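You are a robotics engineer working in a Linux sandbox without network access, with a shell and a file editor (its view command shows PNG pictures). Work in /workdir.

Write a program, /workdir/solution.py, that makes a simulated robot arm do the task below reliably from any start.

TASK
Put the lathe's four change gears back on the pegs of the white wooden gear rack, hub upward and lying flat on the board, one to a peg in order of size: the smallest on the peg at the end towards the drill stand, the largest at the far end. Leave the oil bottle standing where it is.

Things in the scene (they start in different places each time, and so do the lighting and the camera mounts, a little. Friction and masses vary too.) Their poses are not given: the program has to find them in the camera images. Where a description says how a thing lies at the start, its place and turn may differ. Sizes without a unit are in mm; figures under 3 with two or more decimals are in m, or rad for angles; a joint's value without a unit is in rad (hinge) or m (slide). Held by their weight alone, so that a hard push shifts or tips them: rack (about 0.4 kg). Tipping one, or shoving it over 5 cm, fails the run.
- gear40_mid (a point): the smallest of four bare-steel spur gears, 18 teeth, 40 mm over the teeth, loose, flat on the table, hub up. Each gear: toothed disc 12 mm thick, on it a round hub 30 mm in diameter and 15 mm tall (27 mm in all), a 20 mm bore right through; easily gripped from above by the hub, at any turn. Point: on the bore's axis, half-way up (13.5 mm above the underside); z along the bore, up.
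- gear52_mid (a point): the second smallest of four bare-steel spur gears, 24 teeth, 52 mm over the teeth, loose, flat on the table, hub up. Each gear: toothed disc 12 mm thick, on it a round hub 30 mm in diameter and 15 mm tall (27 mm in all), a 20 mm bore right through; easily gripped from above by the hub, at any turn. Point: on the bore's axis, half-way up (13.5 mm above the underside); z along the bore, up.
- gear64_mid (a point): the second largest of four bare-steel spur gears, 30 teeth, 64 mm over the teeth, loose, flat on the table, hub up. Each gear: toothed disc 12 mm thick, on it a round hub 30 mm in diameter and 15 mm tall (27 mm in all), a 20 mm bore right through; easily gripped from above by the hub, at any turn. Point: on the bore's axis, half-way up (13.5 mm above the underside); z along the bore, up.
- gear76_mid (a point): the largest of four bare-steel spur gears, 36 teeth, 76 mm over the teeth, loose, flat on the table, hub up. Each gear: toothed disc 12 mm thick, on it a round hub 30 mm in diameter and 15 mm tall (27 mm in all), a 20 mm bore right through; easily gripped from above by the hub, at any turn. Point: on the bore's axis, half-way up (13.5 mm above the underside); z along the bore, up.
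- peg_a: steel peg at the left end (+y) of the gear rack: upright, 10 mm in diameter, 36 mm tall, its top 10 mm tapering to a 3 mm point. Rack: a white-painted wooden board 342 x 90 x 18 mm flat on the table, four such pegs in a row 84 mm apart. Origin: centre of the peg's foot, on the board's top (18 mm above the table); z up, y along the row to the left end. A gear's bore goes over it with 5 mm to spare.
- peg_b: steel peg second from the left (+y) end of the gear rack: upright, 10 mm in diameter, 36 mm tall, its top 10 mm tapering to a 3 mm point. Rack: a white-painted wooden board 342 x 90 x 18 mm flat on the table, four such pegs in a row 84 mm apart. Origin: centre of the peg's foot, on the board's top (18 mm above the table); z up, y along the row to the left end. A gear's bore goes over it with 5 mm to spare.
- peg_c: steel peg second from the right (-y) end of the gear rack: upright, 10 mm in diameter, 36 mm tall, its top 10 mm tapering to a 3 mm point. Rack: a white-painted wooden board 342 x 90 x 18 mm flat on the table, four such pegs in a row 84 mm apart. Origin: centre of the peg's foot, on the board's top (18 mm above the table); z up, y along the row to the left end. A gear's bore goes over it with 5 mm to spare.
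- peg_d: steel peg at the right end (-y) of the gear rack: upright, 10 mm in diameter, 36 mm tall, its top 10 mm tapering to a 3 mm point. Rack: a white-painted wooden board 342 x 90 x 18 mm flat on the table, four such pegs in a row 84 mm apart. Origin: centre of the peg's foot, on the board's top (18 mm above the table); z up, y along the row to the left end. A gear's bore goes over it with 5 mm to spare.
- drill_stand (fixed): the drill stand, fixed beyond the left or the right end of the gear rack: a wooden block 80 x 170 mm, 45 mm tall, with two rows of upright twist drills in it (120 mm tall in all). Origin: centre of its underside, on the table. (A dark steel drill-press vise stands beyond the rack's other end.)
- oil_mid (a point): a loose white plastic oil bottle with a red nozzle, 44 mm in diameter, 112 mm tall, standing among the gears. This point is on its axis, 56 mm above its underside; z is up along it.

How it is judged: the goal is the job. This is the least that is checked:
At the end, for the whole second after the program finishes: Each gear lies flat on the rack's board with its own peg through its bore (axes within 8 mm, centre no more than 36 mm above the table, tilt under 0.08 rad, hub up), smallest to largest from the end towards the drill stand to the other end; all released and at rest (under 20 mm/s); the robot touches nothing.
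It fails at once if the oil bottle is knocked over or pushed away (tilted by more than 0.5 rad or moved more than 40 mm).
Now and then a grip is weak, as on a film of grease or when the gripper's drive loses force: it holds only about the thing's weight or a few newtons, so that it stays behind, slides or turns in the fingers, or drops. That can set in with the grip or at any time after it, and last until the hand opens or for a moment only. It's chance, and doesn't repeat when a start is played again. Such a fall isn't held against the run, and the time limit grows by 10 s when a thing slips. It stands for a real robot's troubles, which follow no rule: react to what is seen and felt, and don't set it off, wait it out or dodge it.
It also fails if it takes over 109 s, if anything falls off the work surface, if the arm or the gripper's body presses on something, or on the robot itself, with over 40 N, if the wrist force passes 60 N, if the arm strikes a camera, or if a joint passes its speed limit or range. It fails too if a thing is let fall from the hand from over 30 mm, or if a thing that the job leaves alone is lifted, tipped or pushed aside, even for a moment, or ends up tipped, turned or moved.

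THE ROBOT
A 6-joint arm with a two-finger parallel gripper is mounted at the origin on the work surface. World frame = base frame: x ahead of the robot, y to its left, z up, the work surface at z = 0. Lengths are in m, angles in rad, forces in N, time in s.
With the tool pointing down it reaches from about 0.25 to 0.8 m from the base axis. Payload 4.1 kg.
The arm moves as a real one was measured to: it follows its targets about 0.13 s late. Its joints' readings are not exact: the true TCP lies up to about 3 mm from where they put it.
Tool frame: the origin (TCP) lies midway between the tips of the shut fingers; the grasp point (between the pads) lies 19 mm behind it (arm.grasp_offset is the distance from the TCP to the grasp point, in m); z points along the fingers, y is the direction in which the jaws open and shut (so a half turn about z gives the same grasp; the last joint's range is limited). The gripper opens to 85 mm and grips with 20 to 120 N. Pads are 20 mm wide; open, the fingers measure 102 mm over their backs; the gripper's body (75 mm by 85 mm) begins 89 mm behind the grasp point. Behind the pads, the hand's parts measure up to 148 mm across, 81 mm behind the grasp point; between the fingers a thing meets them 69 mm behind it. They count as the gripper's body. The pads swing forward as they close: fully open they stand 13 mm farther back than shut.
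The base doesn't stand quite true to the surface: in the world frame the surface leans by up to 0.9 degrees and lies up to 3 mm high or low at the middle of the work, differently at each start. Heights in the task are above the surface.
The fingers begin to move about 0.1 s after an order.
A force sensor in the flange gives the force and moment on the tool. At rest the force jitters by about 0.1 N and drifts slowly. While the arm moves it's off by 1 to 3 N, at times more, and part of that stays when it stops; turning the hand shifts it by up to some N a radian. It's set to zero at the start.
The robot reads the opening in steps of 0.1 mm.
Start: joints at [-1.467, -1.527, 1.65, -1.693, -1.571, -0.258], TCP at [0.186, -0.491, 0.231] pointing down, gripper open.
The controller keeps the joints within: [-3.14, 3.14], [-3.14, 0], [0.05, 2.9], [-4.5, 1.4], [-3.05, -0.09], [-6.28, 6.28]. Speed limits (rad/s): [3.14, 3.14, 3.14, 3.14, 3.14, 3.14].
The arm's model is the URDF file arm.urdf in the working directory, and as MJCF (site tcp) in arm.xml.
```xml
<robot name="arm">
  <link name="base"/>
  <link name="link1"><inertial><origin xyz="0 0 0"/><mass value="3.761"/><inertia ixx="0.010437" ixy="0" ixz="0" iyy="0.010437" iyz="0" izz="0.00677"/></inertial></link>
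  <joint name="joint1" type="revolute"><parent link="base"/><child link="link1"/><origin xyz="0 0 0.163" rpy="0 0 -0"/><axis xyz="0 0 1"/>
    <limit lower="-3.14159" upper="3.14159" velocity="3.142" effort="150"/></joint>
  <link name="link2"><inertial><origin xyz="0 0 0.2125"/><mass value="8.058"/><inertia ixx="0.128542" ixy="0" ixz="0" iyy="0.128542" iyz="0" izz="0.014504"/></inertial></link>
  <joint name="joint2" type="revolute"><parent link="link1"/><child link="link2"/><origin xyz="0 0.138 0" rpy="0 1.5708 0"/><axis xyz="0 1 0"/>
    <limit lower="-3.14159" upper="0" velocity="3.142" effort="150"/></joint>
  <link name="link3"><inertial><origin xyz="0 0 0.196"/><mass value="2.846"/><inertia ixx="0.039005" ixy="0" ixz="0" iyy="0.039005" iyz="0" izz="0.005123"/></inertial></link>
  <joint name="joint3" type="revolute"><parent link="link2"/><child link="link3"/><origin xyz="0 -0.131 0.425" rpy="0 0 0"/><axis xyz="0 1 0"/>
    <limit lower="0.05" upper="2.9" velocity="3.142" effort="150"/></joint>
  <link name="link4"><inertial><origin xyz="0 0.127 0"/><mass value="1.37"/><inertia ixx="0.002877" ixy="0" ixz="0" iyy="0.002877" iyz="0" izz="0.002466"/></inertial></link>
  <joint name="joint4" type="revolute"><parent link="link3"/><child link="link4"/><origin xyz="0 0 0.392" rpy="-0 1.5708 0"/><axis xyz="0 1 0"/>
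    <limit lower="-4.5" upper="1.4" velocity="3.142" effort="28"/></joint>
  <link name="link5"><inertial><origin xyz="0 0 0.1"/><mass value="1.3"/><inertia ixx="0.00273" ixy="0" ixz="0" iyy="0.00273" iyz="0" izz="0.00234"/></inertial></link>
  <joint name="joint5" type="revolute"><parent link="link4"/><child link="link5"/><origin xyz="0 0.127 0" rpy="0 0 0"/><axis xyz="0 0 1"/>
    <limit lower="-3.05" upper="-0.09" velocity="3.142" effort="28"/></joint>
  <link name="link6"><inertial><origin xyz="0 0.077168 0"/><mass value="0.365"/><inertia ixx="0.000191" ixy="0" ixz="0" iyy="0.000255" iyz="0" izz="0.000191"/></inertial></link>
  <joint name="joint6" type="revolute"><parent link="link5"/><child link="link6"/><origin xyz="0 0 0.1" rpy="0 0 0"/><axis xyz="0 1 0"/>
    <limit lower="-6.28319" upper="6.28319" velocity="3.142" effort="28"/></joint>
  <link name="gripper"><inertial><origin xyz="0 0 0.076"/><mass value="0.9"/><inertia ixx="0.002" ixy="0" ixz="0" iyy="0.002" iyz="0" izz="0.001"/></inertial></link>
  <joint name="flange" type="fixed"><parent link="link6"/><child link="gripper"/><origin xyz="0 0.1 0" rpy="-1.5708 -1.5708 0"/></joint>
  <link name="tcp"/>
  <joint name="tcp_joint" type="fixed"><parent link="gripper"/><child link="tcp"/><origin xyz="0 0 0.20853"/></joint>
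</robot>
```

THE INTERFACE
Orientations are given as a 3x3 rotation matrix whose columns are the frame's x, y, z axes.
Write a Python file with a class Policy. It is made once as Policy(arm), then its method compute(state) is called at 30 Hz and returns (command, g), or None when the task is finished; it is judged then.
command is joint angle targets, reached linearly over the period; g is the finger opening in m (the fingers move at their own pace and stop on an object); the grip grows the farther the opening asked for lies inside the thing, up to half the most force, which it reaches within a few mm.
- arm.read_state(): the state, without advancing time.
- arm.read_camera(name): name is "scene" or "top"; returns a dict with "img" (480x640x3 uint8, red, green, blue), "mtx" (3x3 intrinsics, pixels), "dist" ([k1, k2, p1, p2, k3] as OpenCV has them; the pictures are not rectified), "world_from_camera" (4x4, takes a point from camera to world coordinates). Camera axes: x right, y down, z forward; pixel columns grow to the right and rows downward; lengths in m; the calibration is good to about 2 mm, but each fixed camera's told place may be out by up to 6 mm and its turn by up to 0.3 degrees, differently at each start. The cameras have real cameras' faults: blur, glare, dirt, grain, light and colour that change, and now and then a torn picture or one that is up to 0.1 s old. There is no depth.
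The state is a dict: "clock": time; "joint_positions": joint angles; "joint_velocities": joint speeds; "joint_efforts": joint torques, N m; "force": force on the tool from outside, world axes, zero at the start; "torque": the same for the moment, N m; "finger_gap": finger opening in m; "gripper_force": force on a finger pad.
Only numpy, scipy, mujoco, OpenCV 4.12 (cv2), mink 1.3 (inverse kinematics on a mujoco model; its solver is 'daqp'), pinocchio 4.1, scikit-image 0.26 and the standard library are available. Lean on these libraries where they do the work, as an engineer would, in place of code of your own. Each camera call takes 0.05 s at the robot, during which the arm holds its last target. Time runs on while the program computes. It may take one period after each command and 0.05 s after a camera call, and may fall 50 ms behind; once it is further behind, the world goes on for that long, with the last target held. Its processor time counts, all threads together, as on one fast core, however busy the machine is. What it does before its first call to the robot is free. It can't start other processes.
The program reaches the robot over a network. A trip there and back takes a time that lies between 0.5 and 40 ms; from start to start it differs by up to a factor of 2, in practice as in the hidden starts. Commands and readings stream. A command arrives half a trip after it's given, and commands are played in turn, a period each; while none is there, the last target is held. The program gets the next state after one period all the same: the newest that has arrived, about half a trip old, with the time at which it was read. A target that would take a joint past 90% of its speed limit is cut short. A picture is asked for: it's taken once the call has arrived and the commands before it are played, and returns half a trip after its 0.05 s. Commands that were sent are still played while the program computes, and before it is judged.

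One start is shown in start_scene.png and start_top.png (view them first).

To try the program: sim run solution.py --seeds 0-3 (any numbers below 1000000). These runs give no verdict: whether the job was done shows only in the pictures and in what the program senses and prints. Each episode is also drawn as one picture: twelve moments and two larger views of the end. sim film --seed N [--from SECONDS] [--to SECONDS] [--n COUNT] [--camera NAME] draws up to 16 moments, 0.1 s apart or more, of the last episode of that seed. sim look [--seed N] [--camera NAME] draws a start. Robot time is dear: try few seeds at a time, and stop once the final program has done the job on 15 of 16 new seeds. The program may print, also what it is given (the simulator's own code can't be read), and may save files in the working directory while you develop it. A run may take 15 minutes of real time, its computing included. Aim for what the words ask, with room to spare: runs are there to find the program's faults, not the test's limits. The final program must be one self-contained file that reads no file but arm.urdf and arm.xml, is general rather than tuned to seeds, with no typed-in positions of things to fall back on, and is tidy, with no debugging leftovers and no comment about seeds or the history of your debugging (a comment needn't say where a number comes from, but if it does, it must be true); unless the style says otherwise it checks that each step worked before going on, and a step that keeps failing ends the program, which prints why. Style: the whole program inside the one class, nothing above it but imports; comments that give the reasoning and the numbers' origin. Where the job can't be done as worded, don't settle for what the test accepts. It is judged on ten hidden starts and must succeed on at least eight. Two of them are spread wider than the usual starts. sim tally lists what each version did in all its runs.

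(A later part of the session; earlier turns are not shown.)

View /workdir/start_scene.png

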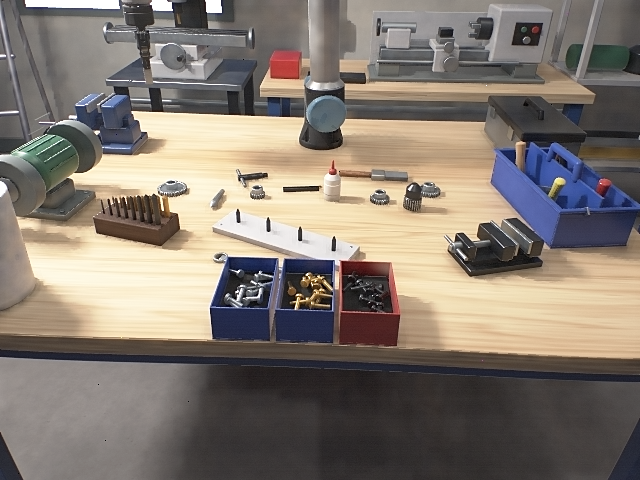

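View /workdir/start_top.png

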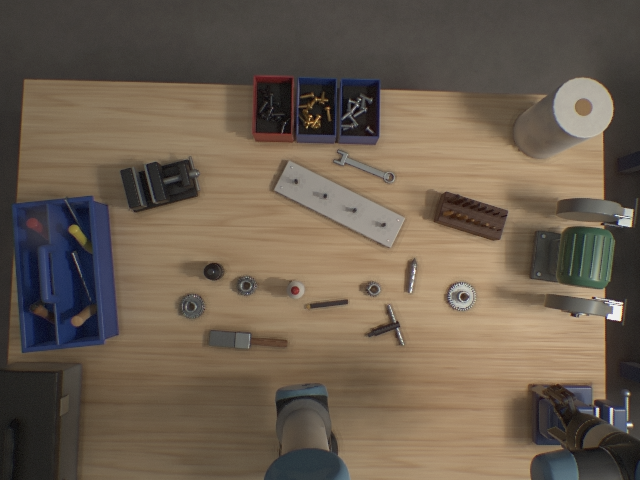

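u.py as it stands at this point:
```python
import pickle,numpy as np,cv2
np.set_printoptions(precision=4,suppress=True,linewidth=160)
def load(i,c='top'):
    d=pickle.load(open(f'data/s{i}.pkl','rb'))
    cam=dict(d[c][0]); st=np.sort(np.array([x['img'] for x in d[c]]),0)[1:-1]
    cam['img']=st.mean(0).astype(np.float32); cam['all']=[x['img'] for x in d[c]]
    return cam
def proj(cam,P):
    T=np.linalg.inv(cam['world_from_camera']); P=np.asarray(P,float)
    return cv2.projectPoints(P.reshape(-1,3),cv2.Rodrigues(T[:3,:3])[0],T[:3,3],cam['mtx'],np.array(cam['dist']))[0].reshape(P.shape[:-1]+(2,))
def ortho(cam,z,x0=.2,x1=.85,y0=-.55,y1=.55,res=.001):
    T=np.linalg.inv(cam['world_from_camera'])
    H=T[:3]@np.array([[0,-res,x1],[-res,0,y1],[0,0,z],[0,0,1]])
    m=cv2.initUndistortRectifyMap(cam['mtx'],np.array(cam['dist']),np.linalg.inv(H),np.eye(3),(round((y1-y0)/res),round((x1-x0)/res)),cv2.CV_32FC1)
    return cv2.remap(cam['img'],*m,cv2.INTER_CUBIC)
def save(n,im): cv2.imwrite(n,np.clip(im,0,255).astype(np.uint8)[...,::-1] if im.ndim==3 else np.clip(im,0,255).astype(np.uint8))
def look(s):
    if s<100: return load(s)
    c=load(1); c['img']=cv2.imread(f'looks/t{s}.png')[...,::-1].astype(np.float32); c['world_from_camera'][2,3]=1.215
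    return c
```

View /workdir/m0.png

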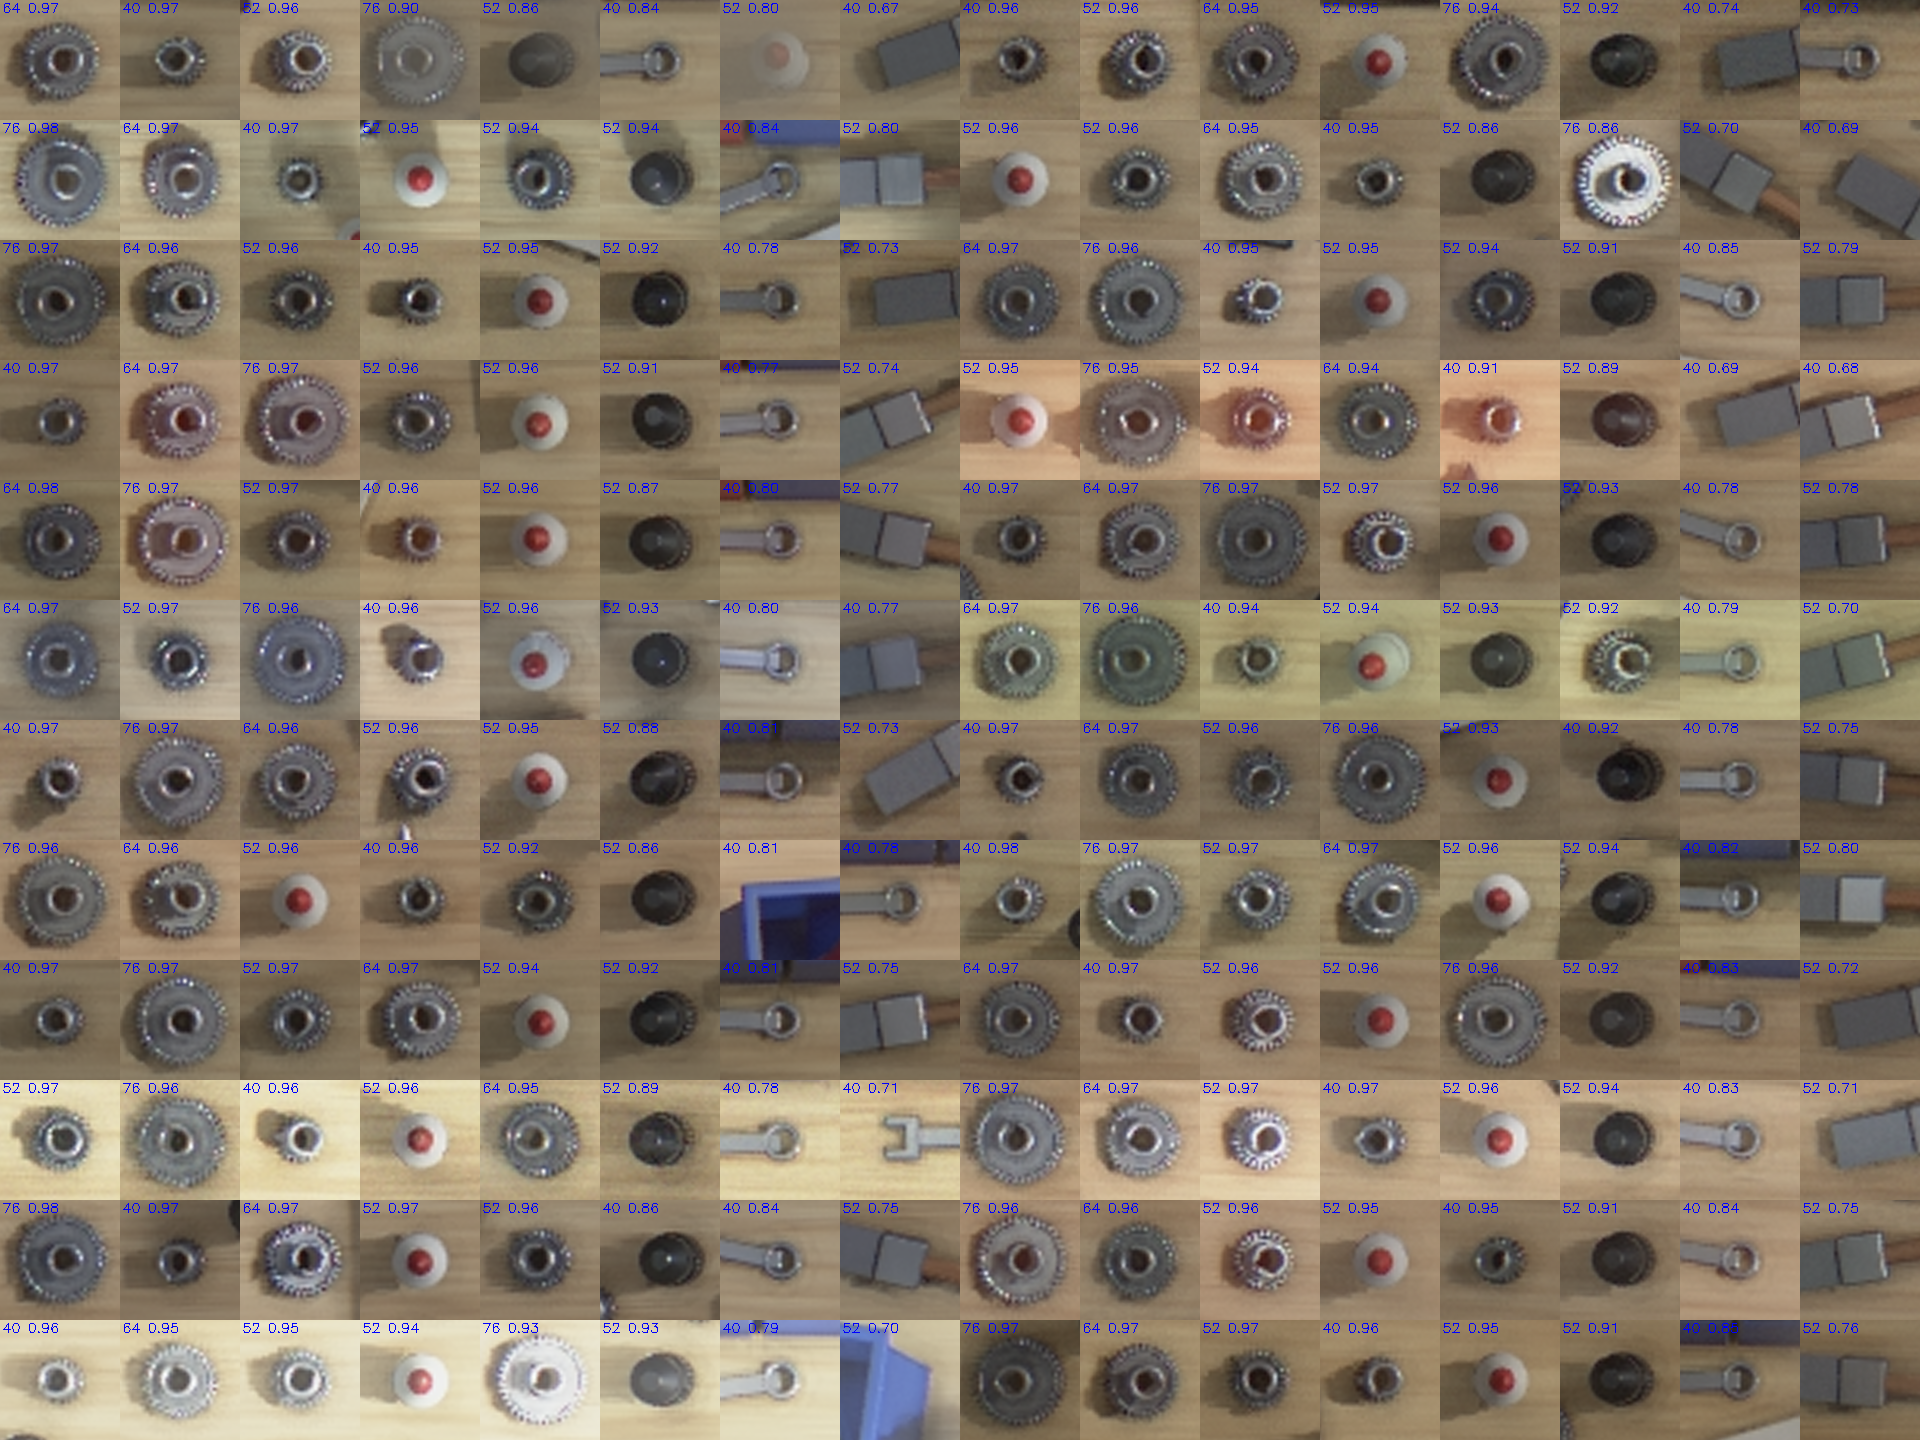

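```bash
cd /workdir; cat > head.txt <<'E'
import itertools

import cv2
import mujoco
import numpy as np
from scipy import ndimage, optimize
from scipy.spatial.transform import Rotation
from skimage.feature import peak_local_max
from skimage.graph import route_through_array


class Policy:
E
cat > const0.txt <<'E'
    GEAR_RADII = (0.020, 0.026, 0.032, 0.038)
    DISC, GEAR_HEIGHT, HUB = 0.012, 0.027, 0.030
    BOARD, BOARD_HEIGHT = (0.090, 0.342), 0.018
    PEG_PITCH, PEG_HEIGHT = 0.084, 0.036
    STAND = (0.080, 0.170)
    BOTTLE_RADIUS = 0.022
    MAP_ORIGIN, MAP_SHAPE, CELL = np.array([0.16, -0.66]), (340, 660), 0.002
E
cat > vision.txt <<'E'

    # ------------------------------------------------------------------ pictures

    def cells(self, xy):
        """Map indices (fractional) of points on the table."""
        return (np.asarray(xy) - self.MAP_ORIGIN) / self.CELL

    def sample(self, layer, xy):
        """A map layer's values at points on the table."""
        index = np.moveaxis(self.cells(np.atleast_2d(xy)), -1, 0)
        return ndimage.map_coordinates(layer, index, order=1, mode="nearest", output=float)

    @staticmethod
    def turned(xy, angle):
        c, s = np.cos(angle), np.sin(angle)
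        return np.asarray(xy) @ np.array([[c, s], [-s, c]])

    @staticmethod
    def circle(count):
        angles = np.arange(count) * 2 * np.pi / count
        return np.stack([np.cos(angles), np.sin(angles)], axis=1)

    def disc_mask(self, xy, radius):
        return np.hypot(self.grid[..., 0] - xy[0], self.grid[..., 1] - xy[1]) < radius

    def box_mask(self, pose, size, margin=0.0):
        local = np.abs(self.turned(self.grid - pose[:2], -pose[2]))
        return (local[..., 0] < size[0] / 2 + margin) & (local[..., 1] < size[1] / 2 + margin)

    def parallax(self, xy, height):
        """Where a point this high above the table appears on the map."""
        scale = (self.eye[2] - self.DISC / 2) / (self.eye[2] - height)
        return self.eye[:2] + (np.asarray(xy) - self.eye[:2]) * scale

    def make_map(self, camera, image):
        """Rectify a top picture onto the plane half-way up a gear's disc, as colour layers.

        Ratios of colours hardly change in shadow. Steel and white paint are bluer than the yellow
        wood under any of the lights, so `blue` outlines things without their shadows.
        """
        self.eye = camera["world_from_camera"][:3, 3]
        world_from_cell = np.array([[0, self.CELL, self.MAP_ORIGIN[0]],
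                                    [self.CELL, 0, self.MAP_ORIGIN[1]],
                                    [0, 0, self.DISC / 2], [0, 0, 1]])
        ray_from_cell = np.linalg.inv(camera["world_from_camera"])[:3] @ world_from_cell
        lookup = cv2.initUndistortRectifyMap(
            np.asarray(camera["mtx"]), np.asarray(camera["dist"]), np.linalg.inv(ray_from_cell),
            np.eye(3), self.MAP_SHAPE[::-1], cv2.CV_32FC1)
        flat = np.clip(cv2.remap(image, *lookup, cv2.INTER_CUBIC, borderMode=cv2.BORDER_REPLICATE), 0, 255)
        # The 20 grey levels added keep the grain in dark places from swamping the ratios.
        self.sharp = np.log(flat.mean(axis=2) + 20)
        red, green, blue = cv2.split(np.log(cv2.GaussianBlur(flat, (0, 0), 0.8) + 20))
        self.light = blue
        self.blue = blue - 0.75 * green - 0.25 * red
        self.red = red - green

    def above_wood(self, layer, percentile):
        """A layer less the bare wood's value, taken as a percentile over 0.25 m around."""
        coarse = cv2.resize(layer, None, fx=0.2, fy=0.2, interpolation=cv2.INTER_AREA)
        wood = ndimage.percentile_filter(coarse, percentile, size=25)
        return layer - cv2.resize(wood, self.MAP_SHAPE[::-1])

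    def match_box(self, layer, size, allowed):
        """The pose (x, y, turn) at which a rectangle stands out most from a 12 mm band around it."""
        small = cv2.resize(layer.astype(np.float32), None, fx=0.5, fy=0.5, interpolation=cv2.INTER_AREA)
        reach = int((np.hypot(*size) / 2 + 0.02) / (2 * self.CELL))
        offsets = np.moveaxis(np.mgrid[-reach:reach + 1, -reach:reach + 1], 0, -1) * 2 * self.CELL
        best_score, best_pose = -np.inf, None
        for turn in np.radians(np.arange(-90, 90, 4)):
            outside = (np.abs(self.turned(offsets, -turn)) - np.divide(size, 2)).max(axis=2)
            inner, band = outside < 0, (outside >= 0) & (outside < 0.012)
            score = cv2.filter2D(small, -1, inner / inner.sum() - band / band.sum())
            score[~allowed[::2, ::2]] = -np.inf
            i, j = np.unravel_index(score.argmax(), score.shape)
            if score[i, j] > best_score:
                best_score, best_pose = score[i, j], np.append(self.grid[2 * i, 2 * j] + self.CELL / 2, turn)
        return best_pose, best_score

    def pegs(self, rack):
        """The four pegs' places, from the rack's right end to its left."""
        return rack[:2] + self.turned([[0, (k - 1.5) * self.PEG_PITCH] for k in range(4)], rack[2])

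    def fit_rack(self, guess):
        """Slide the board's outline onto its edges. Also returns the share of the outline that is seen."""
        half = np.divide(self.BOARD, 2)
        points, normals = [], []
        for side in (-1, 1):
            points += [half * (side, t) for t in np.linspace(-0.95, 0.95, 60)]
            points += [half * (t, side) for t in np.linspace(-0.85, 0.85, 25)]
            normals += [(side, 0)] * 60 + [(0, side)] * 25

        def steps(pose, width):
            edge = self.parallax(pose[:2] + self.turned(points, pose[2]), self.BOARD_HEIGHT)
            out = width * self.turned(normals, pose[2])
            return self.sample(self.light, edge - out) - self.sample(self.light, edge + out)

        pose = guess
        for width in (0.006, 0.002):
            simplex = pose + np.vstack([np.zeros(3), np.diag([width, width, width / half[1]])])
            pose = optimize.minimize(lambda p: -np.tanh(steps(p, width) / 0.4).mean(), pose, method="Nelder-Mead",
                                     options={"initial_simplex": simplex, "xatol": 5e-5}).x
        return pose, np.mean(steps(pose, 0.003) > 0.03)

    def find_rack(self):
        """The board is the one big thing that is both bluer and brighter than the wood."""
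        white = np.minimum(self.above_wood(self.blue, 30), self.above_wood(self.light, 50))
        guess, _ = self.match_box(np.clip(white / 0.12, 0, 1), self.BOARD, np.ones(self.MAP_SHAPE, bool))
        return self.fit_rack(guess)

    def find_stand(self):
        """The drill stand's pose, and which end of the rack it is at (+1 left, -1 right).

        A dark block stands beyond each end. The stand's wood has nearly the table's hue and the
        vise is far bluer. Glare washes out hue and darkness alike, so their ratio is compared.
        """
        dark, blue = -self.above_wood(self.sharp, 60), self.above_wood(self.blue, 30)
        along = self.turned(self.grid - self.rack[:2], -self.rack[2])[..., 1]
        nearby = self.disc_mask(self.rack[:2], 0.6)
        blocks = []
        for end in (1, -1):
            pose, _ = self.match_box(np.clip(dark, 0, 0.8), self.STAND, nearby & (end * along > self.BOARD[1] / 2))
            inside = self.box_mask(pose, self.STAND)
            blocks.append((np.median(blue[inside]) / max(np.median(dark[inside]), 0.05), end, pose))
        self.dbg = blocks
        _, end, pose = min(blocks)
        return pose, end

    def find_round_things(self):
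        """Everything with a round outline of a gear's size: gears, but also the bottle, a chuck, a ring spanner."""
        # Steel is bluer than the table but not than the board, against which it is darker.
        on_board = self.box_mask(self.rack, self.BOARD)
        slope = np.where(on_board, np.gradient(-0.4 * self.light), np.gradient(self.blue))
        # Only the edges' directions vote, so that a gear behind a smear on the lens counts as much.
        direction = slope / np.sqrt((slope ** 2).sum(axis=0) + 0.01 ** 2)
        offsets = np.mgrid[-22:23, -22:23] * self.CELL
        distance = np.hypot(*offsets) + 1e-9
        votes = []
        for radius in self.GEAR_RADII:
            ring = np.exp(-0.5 * ((distance - radius + 0.001) / 0.0012) ** 2)
            kernels = -offsets / distance * ring / ring.sum()
            votes.append(sum(cv2.filter2D(d, -1, k) for d, k in zip(direction, kernels)))
        votes = np.array(votes)
        peaks = peak_local_max(votes.max(axis=0), min_distance=10, threshold_abs=0.55, num_peaks=16)
        return [self.describe(self.grid[i, j], self.GEAR_RADII[votes[:, i, j].argmax()], votes[:, i, j].max(), slope)
                for i, j in peaks]

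    def describe(self, xy, radius, roundness, slope):
        """Fit a circle to a round thing's outline and measure what tells a gear from the rest."""
        rays = self.circle(96)
        radii = radius + np.arange(-0.006, 0.0045, 0.0005)
        points = xy + radii[:, None, None] * rays
        fall = -sum(self.sample(slope[k], points) * rays[:, k] for k in range(2))
        weight = np.maximum(fall, 1e-6) ** 2
        outline = xy + (radii @ weight / weight.sum(axis=0))[:, None] * rays
        fit = optimize.least_squares(lambda c: np.linalg.norm(outline - c[:2], axis=1) - c[2],
                                     [*xy, radius], loss="soft_l1", f_scale=0.001).x
        xy, radius = fit[:2], fit[2]
        # Teeth glitter: the brightness changes 10 or more times round the rim.
        spectrum = np.abs(np.fft.rfft(self.sample(self.sharp, xy + (radius - 0.002) * rays))) / len(rays)
        top = self.parallax(xy, self.GEAR_HEIGHT)

        def hub_less_bore(layer):
            return self.sample(layer, top + 0.012 * rays).mean() - self.sample(layer, top + 0.006 * rays).mean()

        return {"xy": xy, "radius": radius, "roundness": roundness, "teeth": np.linalg.norm(spectrum[10:]),
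                "bore": hub_less_bore(self.sharp), "red": -hub_less_bore(self.red), "wood": hub_less_bore(self.blue+.25*self.red)}
E
cat head.txt const0.txt vision.txt > vis.py
cat > p2.py <<'E'
from u import *
from vis import Policy
import time
P=Policy(); P.grid=P.MAP_ORIGIN+np.moveaxis(np.indices(P.MAP_SHAPE),0,-1)*P.CELL
ims=[];F=[]
for s in list(range(12))+list(range(100,148)):
    c=look(s); t=time.process_time(); P.make_map(c,c['img'])
    P.rack,q=P.find_rack(); t1=time.process_time();st,end=P.find_stand(); t2=time.process_time(); R=P.find_round_things(); t3=time.process_time()
    e=[]
    for p in P.parallax(P.pegs(P.rack),.018+.015):
        g=p+np.moveaxis(np.mgrid[-20:21,-20:21],0,-1)*.0005; v=np.exp(P.sample(P.sharp,g)); w=np.maximum((v.min()*.6+np.percentile(v,70)*.4)-v,0)
        e.append((g*w[...,None]).sum((0,1))/w.sum()-p)
    print(s,'q%.2f'%q,'peg',np.mean(e,0).round(4)*1e3,'stand',[round(float(b[0]),2) for b in P.dbg],'t %.2f %.2f %.2f'%(t1-t,t2-t1,t3-t2))
    im=c['img'].astype(np.uint8).copy()
    px=lambda xy:tuple(int(v) for v in proj(c,[*xy,.006]).round())
    for b in P.dbg:
        cs=b[2][:2]+P.turned(np.array([[1,1],[1,-1],[-1,-1],[-1,1]])*P.STAND/2,b[2][2])
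        cv2.polylines(im,[np.array([px(x) for x in cs])],True,(0,255,0) if b[1]==end else (255,0,0))
    for p in P.pegs(P.rack): cv2.circle(im,px(p),5,(0,0,255))
    ims.append(cv2.resize(im[110:380,80:560],None,fx=2/3,fy=2/3,interpolation=cv2.INTER_AREA))
    for r in R:
        x,y=r['xy']; r['s']=s; r['im']=ortho(c,.006,x-.045,x+.045,y-.045,y+.045,.0015); F.append(r)
pickle.dump(F,open('F.pkl','wb'))
save('m0.png',np.vstack([np.hstack(ims[r*6:r*6+6]) for r in range(10)]))
im=np.full((1500,2000,3),255,np.float32)
for r in F:
    if r['roundness']>.75:
        p=cv2.resize(r['im'],(30,30),interpolation=cv2.INTER_AREA)
        for ox,oy,a,b in ((0,0,(r['radius']-.014)/.026,r['teeth']/.25),(1000,0,(r['bore']+.3)/1.5,r['teeth']/.25),(0,750,(r['red']+.1)/.9,(r['wood']+.1)/.5),(1000,750,(r['radius']-.014)/.026,(r['roundness']-.75)/.25)):
            x=ox+int(np.clip(a,0,1)*960); y=oy+int((1-np.clip(b,0,1))*710); im[y:y+30,x:x+30]=p
im[745]=0; im[:,995]=0
save('m1.png',im)
E
python p2.py
```

View /workdir/m0.png

View /workdir/m1.png

```text
0 q1.00 peg [-0.5  1.1] stand [0.4, 0.11] t 0.27 0.44 0.12
1 q1.00 peg [2.5 0.6] stand [0.18, 1.35] t 0.26 0.43 0.12
2 q1.00 peg [0.2 0.5] stand [0.12, 0.07] t 0.27 0.43 0.12
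3 q1.00 peg [-0.   0.9] stand [0.11, 0.05] t 0.26 0.42 0.12
4 q1.00 peg [0.7 1.1] stand [0.14, 0.04] t 0.26 0.40 0.11
5 q1.00 peg [1.7 0.1] stand [0.16, 0.08] t 0.25 0.41 0.12
6 q1.00 peg [-0.   1.1] stand [0.09, 0.05] t 0.27 0.43 0.11
7 q1.00 peg [0.1 0.5] stand [0.06, 0.2] t 0.27 0.42 0.11
8 q1.00 peg [0.4 0.8] stand [0.41, 0.06] t 0.27 0.44 0.12
9 q1.00 peg [0.8 0.8] stand [0.09, 0.03] t 0.29 0.46 0.13
10 q1.00 peg [0.3 0.6] stand [0.1, 0.04] t 0.29 0.44 0.13
11 q1.00 peg [0.8 1.2] stand [0.02, 0.05] t 0.27 0.42 0.12
100 q1.00 peg [-0.5  0.6] stand [0.32, 0.11] t 0.28 0.46 0.12
101 q1.00 peg [-0.1  1.6] stand [0.33, 0.13] t 0.28 0.43 0.12
102 q0.85 peg [1.1 4.4] stand [0.12, 0.31] t 0.26 0.39 0.12
103 q1.00 peg [0.  1.4] stand [0.31, 0.07] t 0.28 0.42 0.12
104 q1.00 peg [-0.2  0.3] stand [0.39, 0.09] t 0.26 0.41 0.12
105 q1.00 peg [0.6 1. ] stand [1.91, 0.11] t 0.26 0.41 0.12
106 q1.00 peg [0.5 1.9] stand [0.3, 0.08] t 0.27 0.43 0.11
107 q1.00 peg [0.3 1.1] stand [0.35, 0.13] t 0.27 0.42 0.12
108 q1.00 peg [0.6 0.9] stand [0.14, 0.06] t 0.27 0.43 0.12
109 q1.00 peg [ 0.4 -0.1] stand [0.31, 0.16] t 0.29 0.44 0.13
110 q1.00 peg [-0.1  1.5] stand [0.3, 0.06] t 0.27 0.42 0.12
111 q1.00 peg [0.4 0.6] stand [0.14, 0.05] t 0.26 0.42 0.12
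112 q1.00 peg [0.1 1.2] stand [0.09, 0.07] t 0.28 0.44 0.12
113 q1.00 peg [0.3 1.5] stand [0.1, 0.69] t 0.27 0.43 0.12
114 q1.00 peg [0.4 0.7] stand [0.35, 0.06] t 0.28 0.45 0.13
115 q1.00 peg [0.2 1.7] stand [0.35, 0.15] t 0.31 0.48 0.12
116 q1.00 peg [ 0.6 -0.3] stand [0.22, 0.47] t 0.28 0.43 0.12
117 q1.00 peg [0.5 0.7] stand [0.13, 0.06] t 0.27 0.44 0.12
118 q1.00 peg [-0.3  1.4] stand [1.1, 0.09] t 0.27 0.43 0.12
119 q1.00 peg [-0.4  1.6] stand [0.09, 0.09] t 0.27 0.44 0.12
120 q1.00 peg [ 0.3 -0.1] stand [0.36, 0.17] t 0.30 0.47 0.12
121 q1.00 peg [-0.2  1.2] stand [0.32, 0.14] t 0.27 0.42 0.12
122 q0.85 peg [-0.4  3.4] stand [0.24, 0.04] t 0.26 0.43 0.12
123 q0.87 peg [0.6 2.3] stand [0.09, 0.2] t 0.27 0.43 0.12
124 q1.00 peg [0.3 1.6] stand [0.33, 0.16] t 0.25 0.40 0.12
125 q1.00 peg [0.4 0.9] stand [0.28, 0.56] t 0.27 0.43 0.12
126 q1.00 peg [-0.5  1.5] stand [0.34, 0.13] t 0.26 0.38 0.11
127 q1.00 peg [ 0.3 -0.7] stand [0.27, 0.95] t 0.25 0.41 0.12
128 q1.00 peg [-0.8  0.4] stand [0.12, 0.02] t 0.27 0.42 0.13
129 q1.00 peg [-0.3  1.2] stand [0.37, 0.1] t 0.25 0.41 0.12
130 q0.85 peg [-0.6 -3. ] stand [0.32, 0.09] t 0.28 0.42 0.12
131 q1.00 peg [0.3 1.4] stand [0.36, 0.12] t 0.28 0.43 0.12
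132 q1.00 peg [0.9 0.8] stand [0.38, 0.11] t 0.27 0.43 0.12
133 q1.00 peg [0.3 1.6] stand [0.34, 0.17] t 0.26 0.41 0.12
134 q1.00 peg [0.5 0.1] stand [0.18, 0.1] t 0.27 0.41 0.12
135 q1.00 peg [1.4 0.6] stand [0.36, 0.13] t 0.26 0.43 0.12
136 q1.00 peg [-0.6  0.7] stand [0.06, 0.03] t 0.26 0.42 0.12
137 q0.85 peg [0.2 3. ] stand [0.27, 0.09] t 0.26 0.40 0.12
138 q1.00 peg [-0.2  0.9] stand [0.09, 0.18] t 0.27 0.43 0.11
139 q1.00 peg [-0.1  0.7] stand [0.37, 0.24] t 0.26 0.42 0.11
140 q1.00 peg [0.5 0.1] stand [0.08, 0.81] t 0.26 0.41 0.11
141 q1.00 peg [0.2 1.3] stand [0.25, 0.07] t 0.26 0.42 0.12
142 q1.00 peg [-0.4  1.3] stand [0.36, 0.07] t 0.25 0.39 0.11
143 q1.00 peg [-1.2  1.4] stand [0.43, 0.13] t 0.27 0.41 0.12
144 q1.00 peg [0.6 0.2] stand [0.32, 0.15] t 0.26 0.44 0.12
145 q1.00 peg [0.9 1.3] stand [0.38, 0.15] t 0.27 0.44 0.12
146 q1.00 peg [0.3 0. ] stand [0.09, 0.08] t 0.26 0.42 0.12
147 q1.00 peg [1.  0.7] stand [0.12, 0.04] t 0.27 0.44 0.12
```

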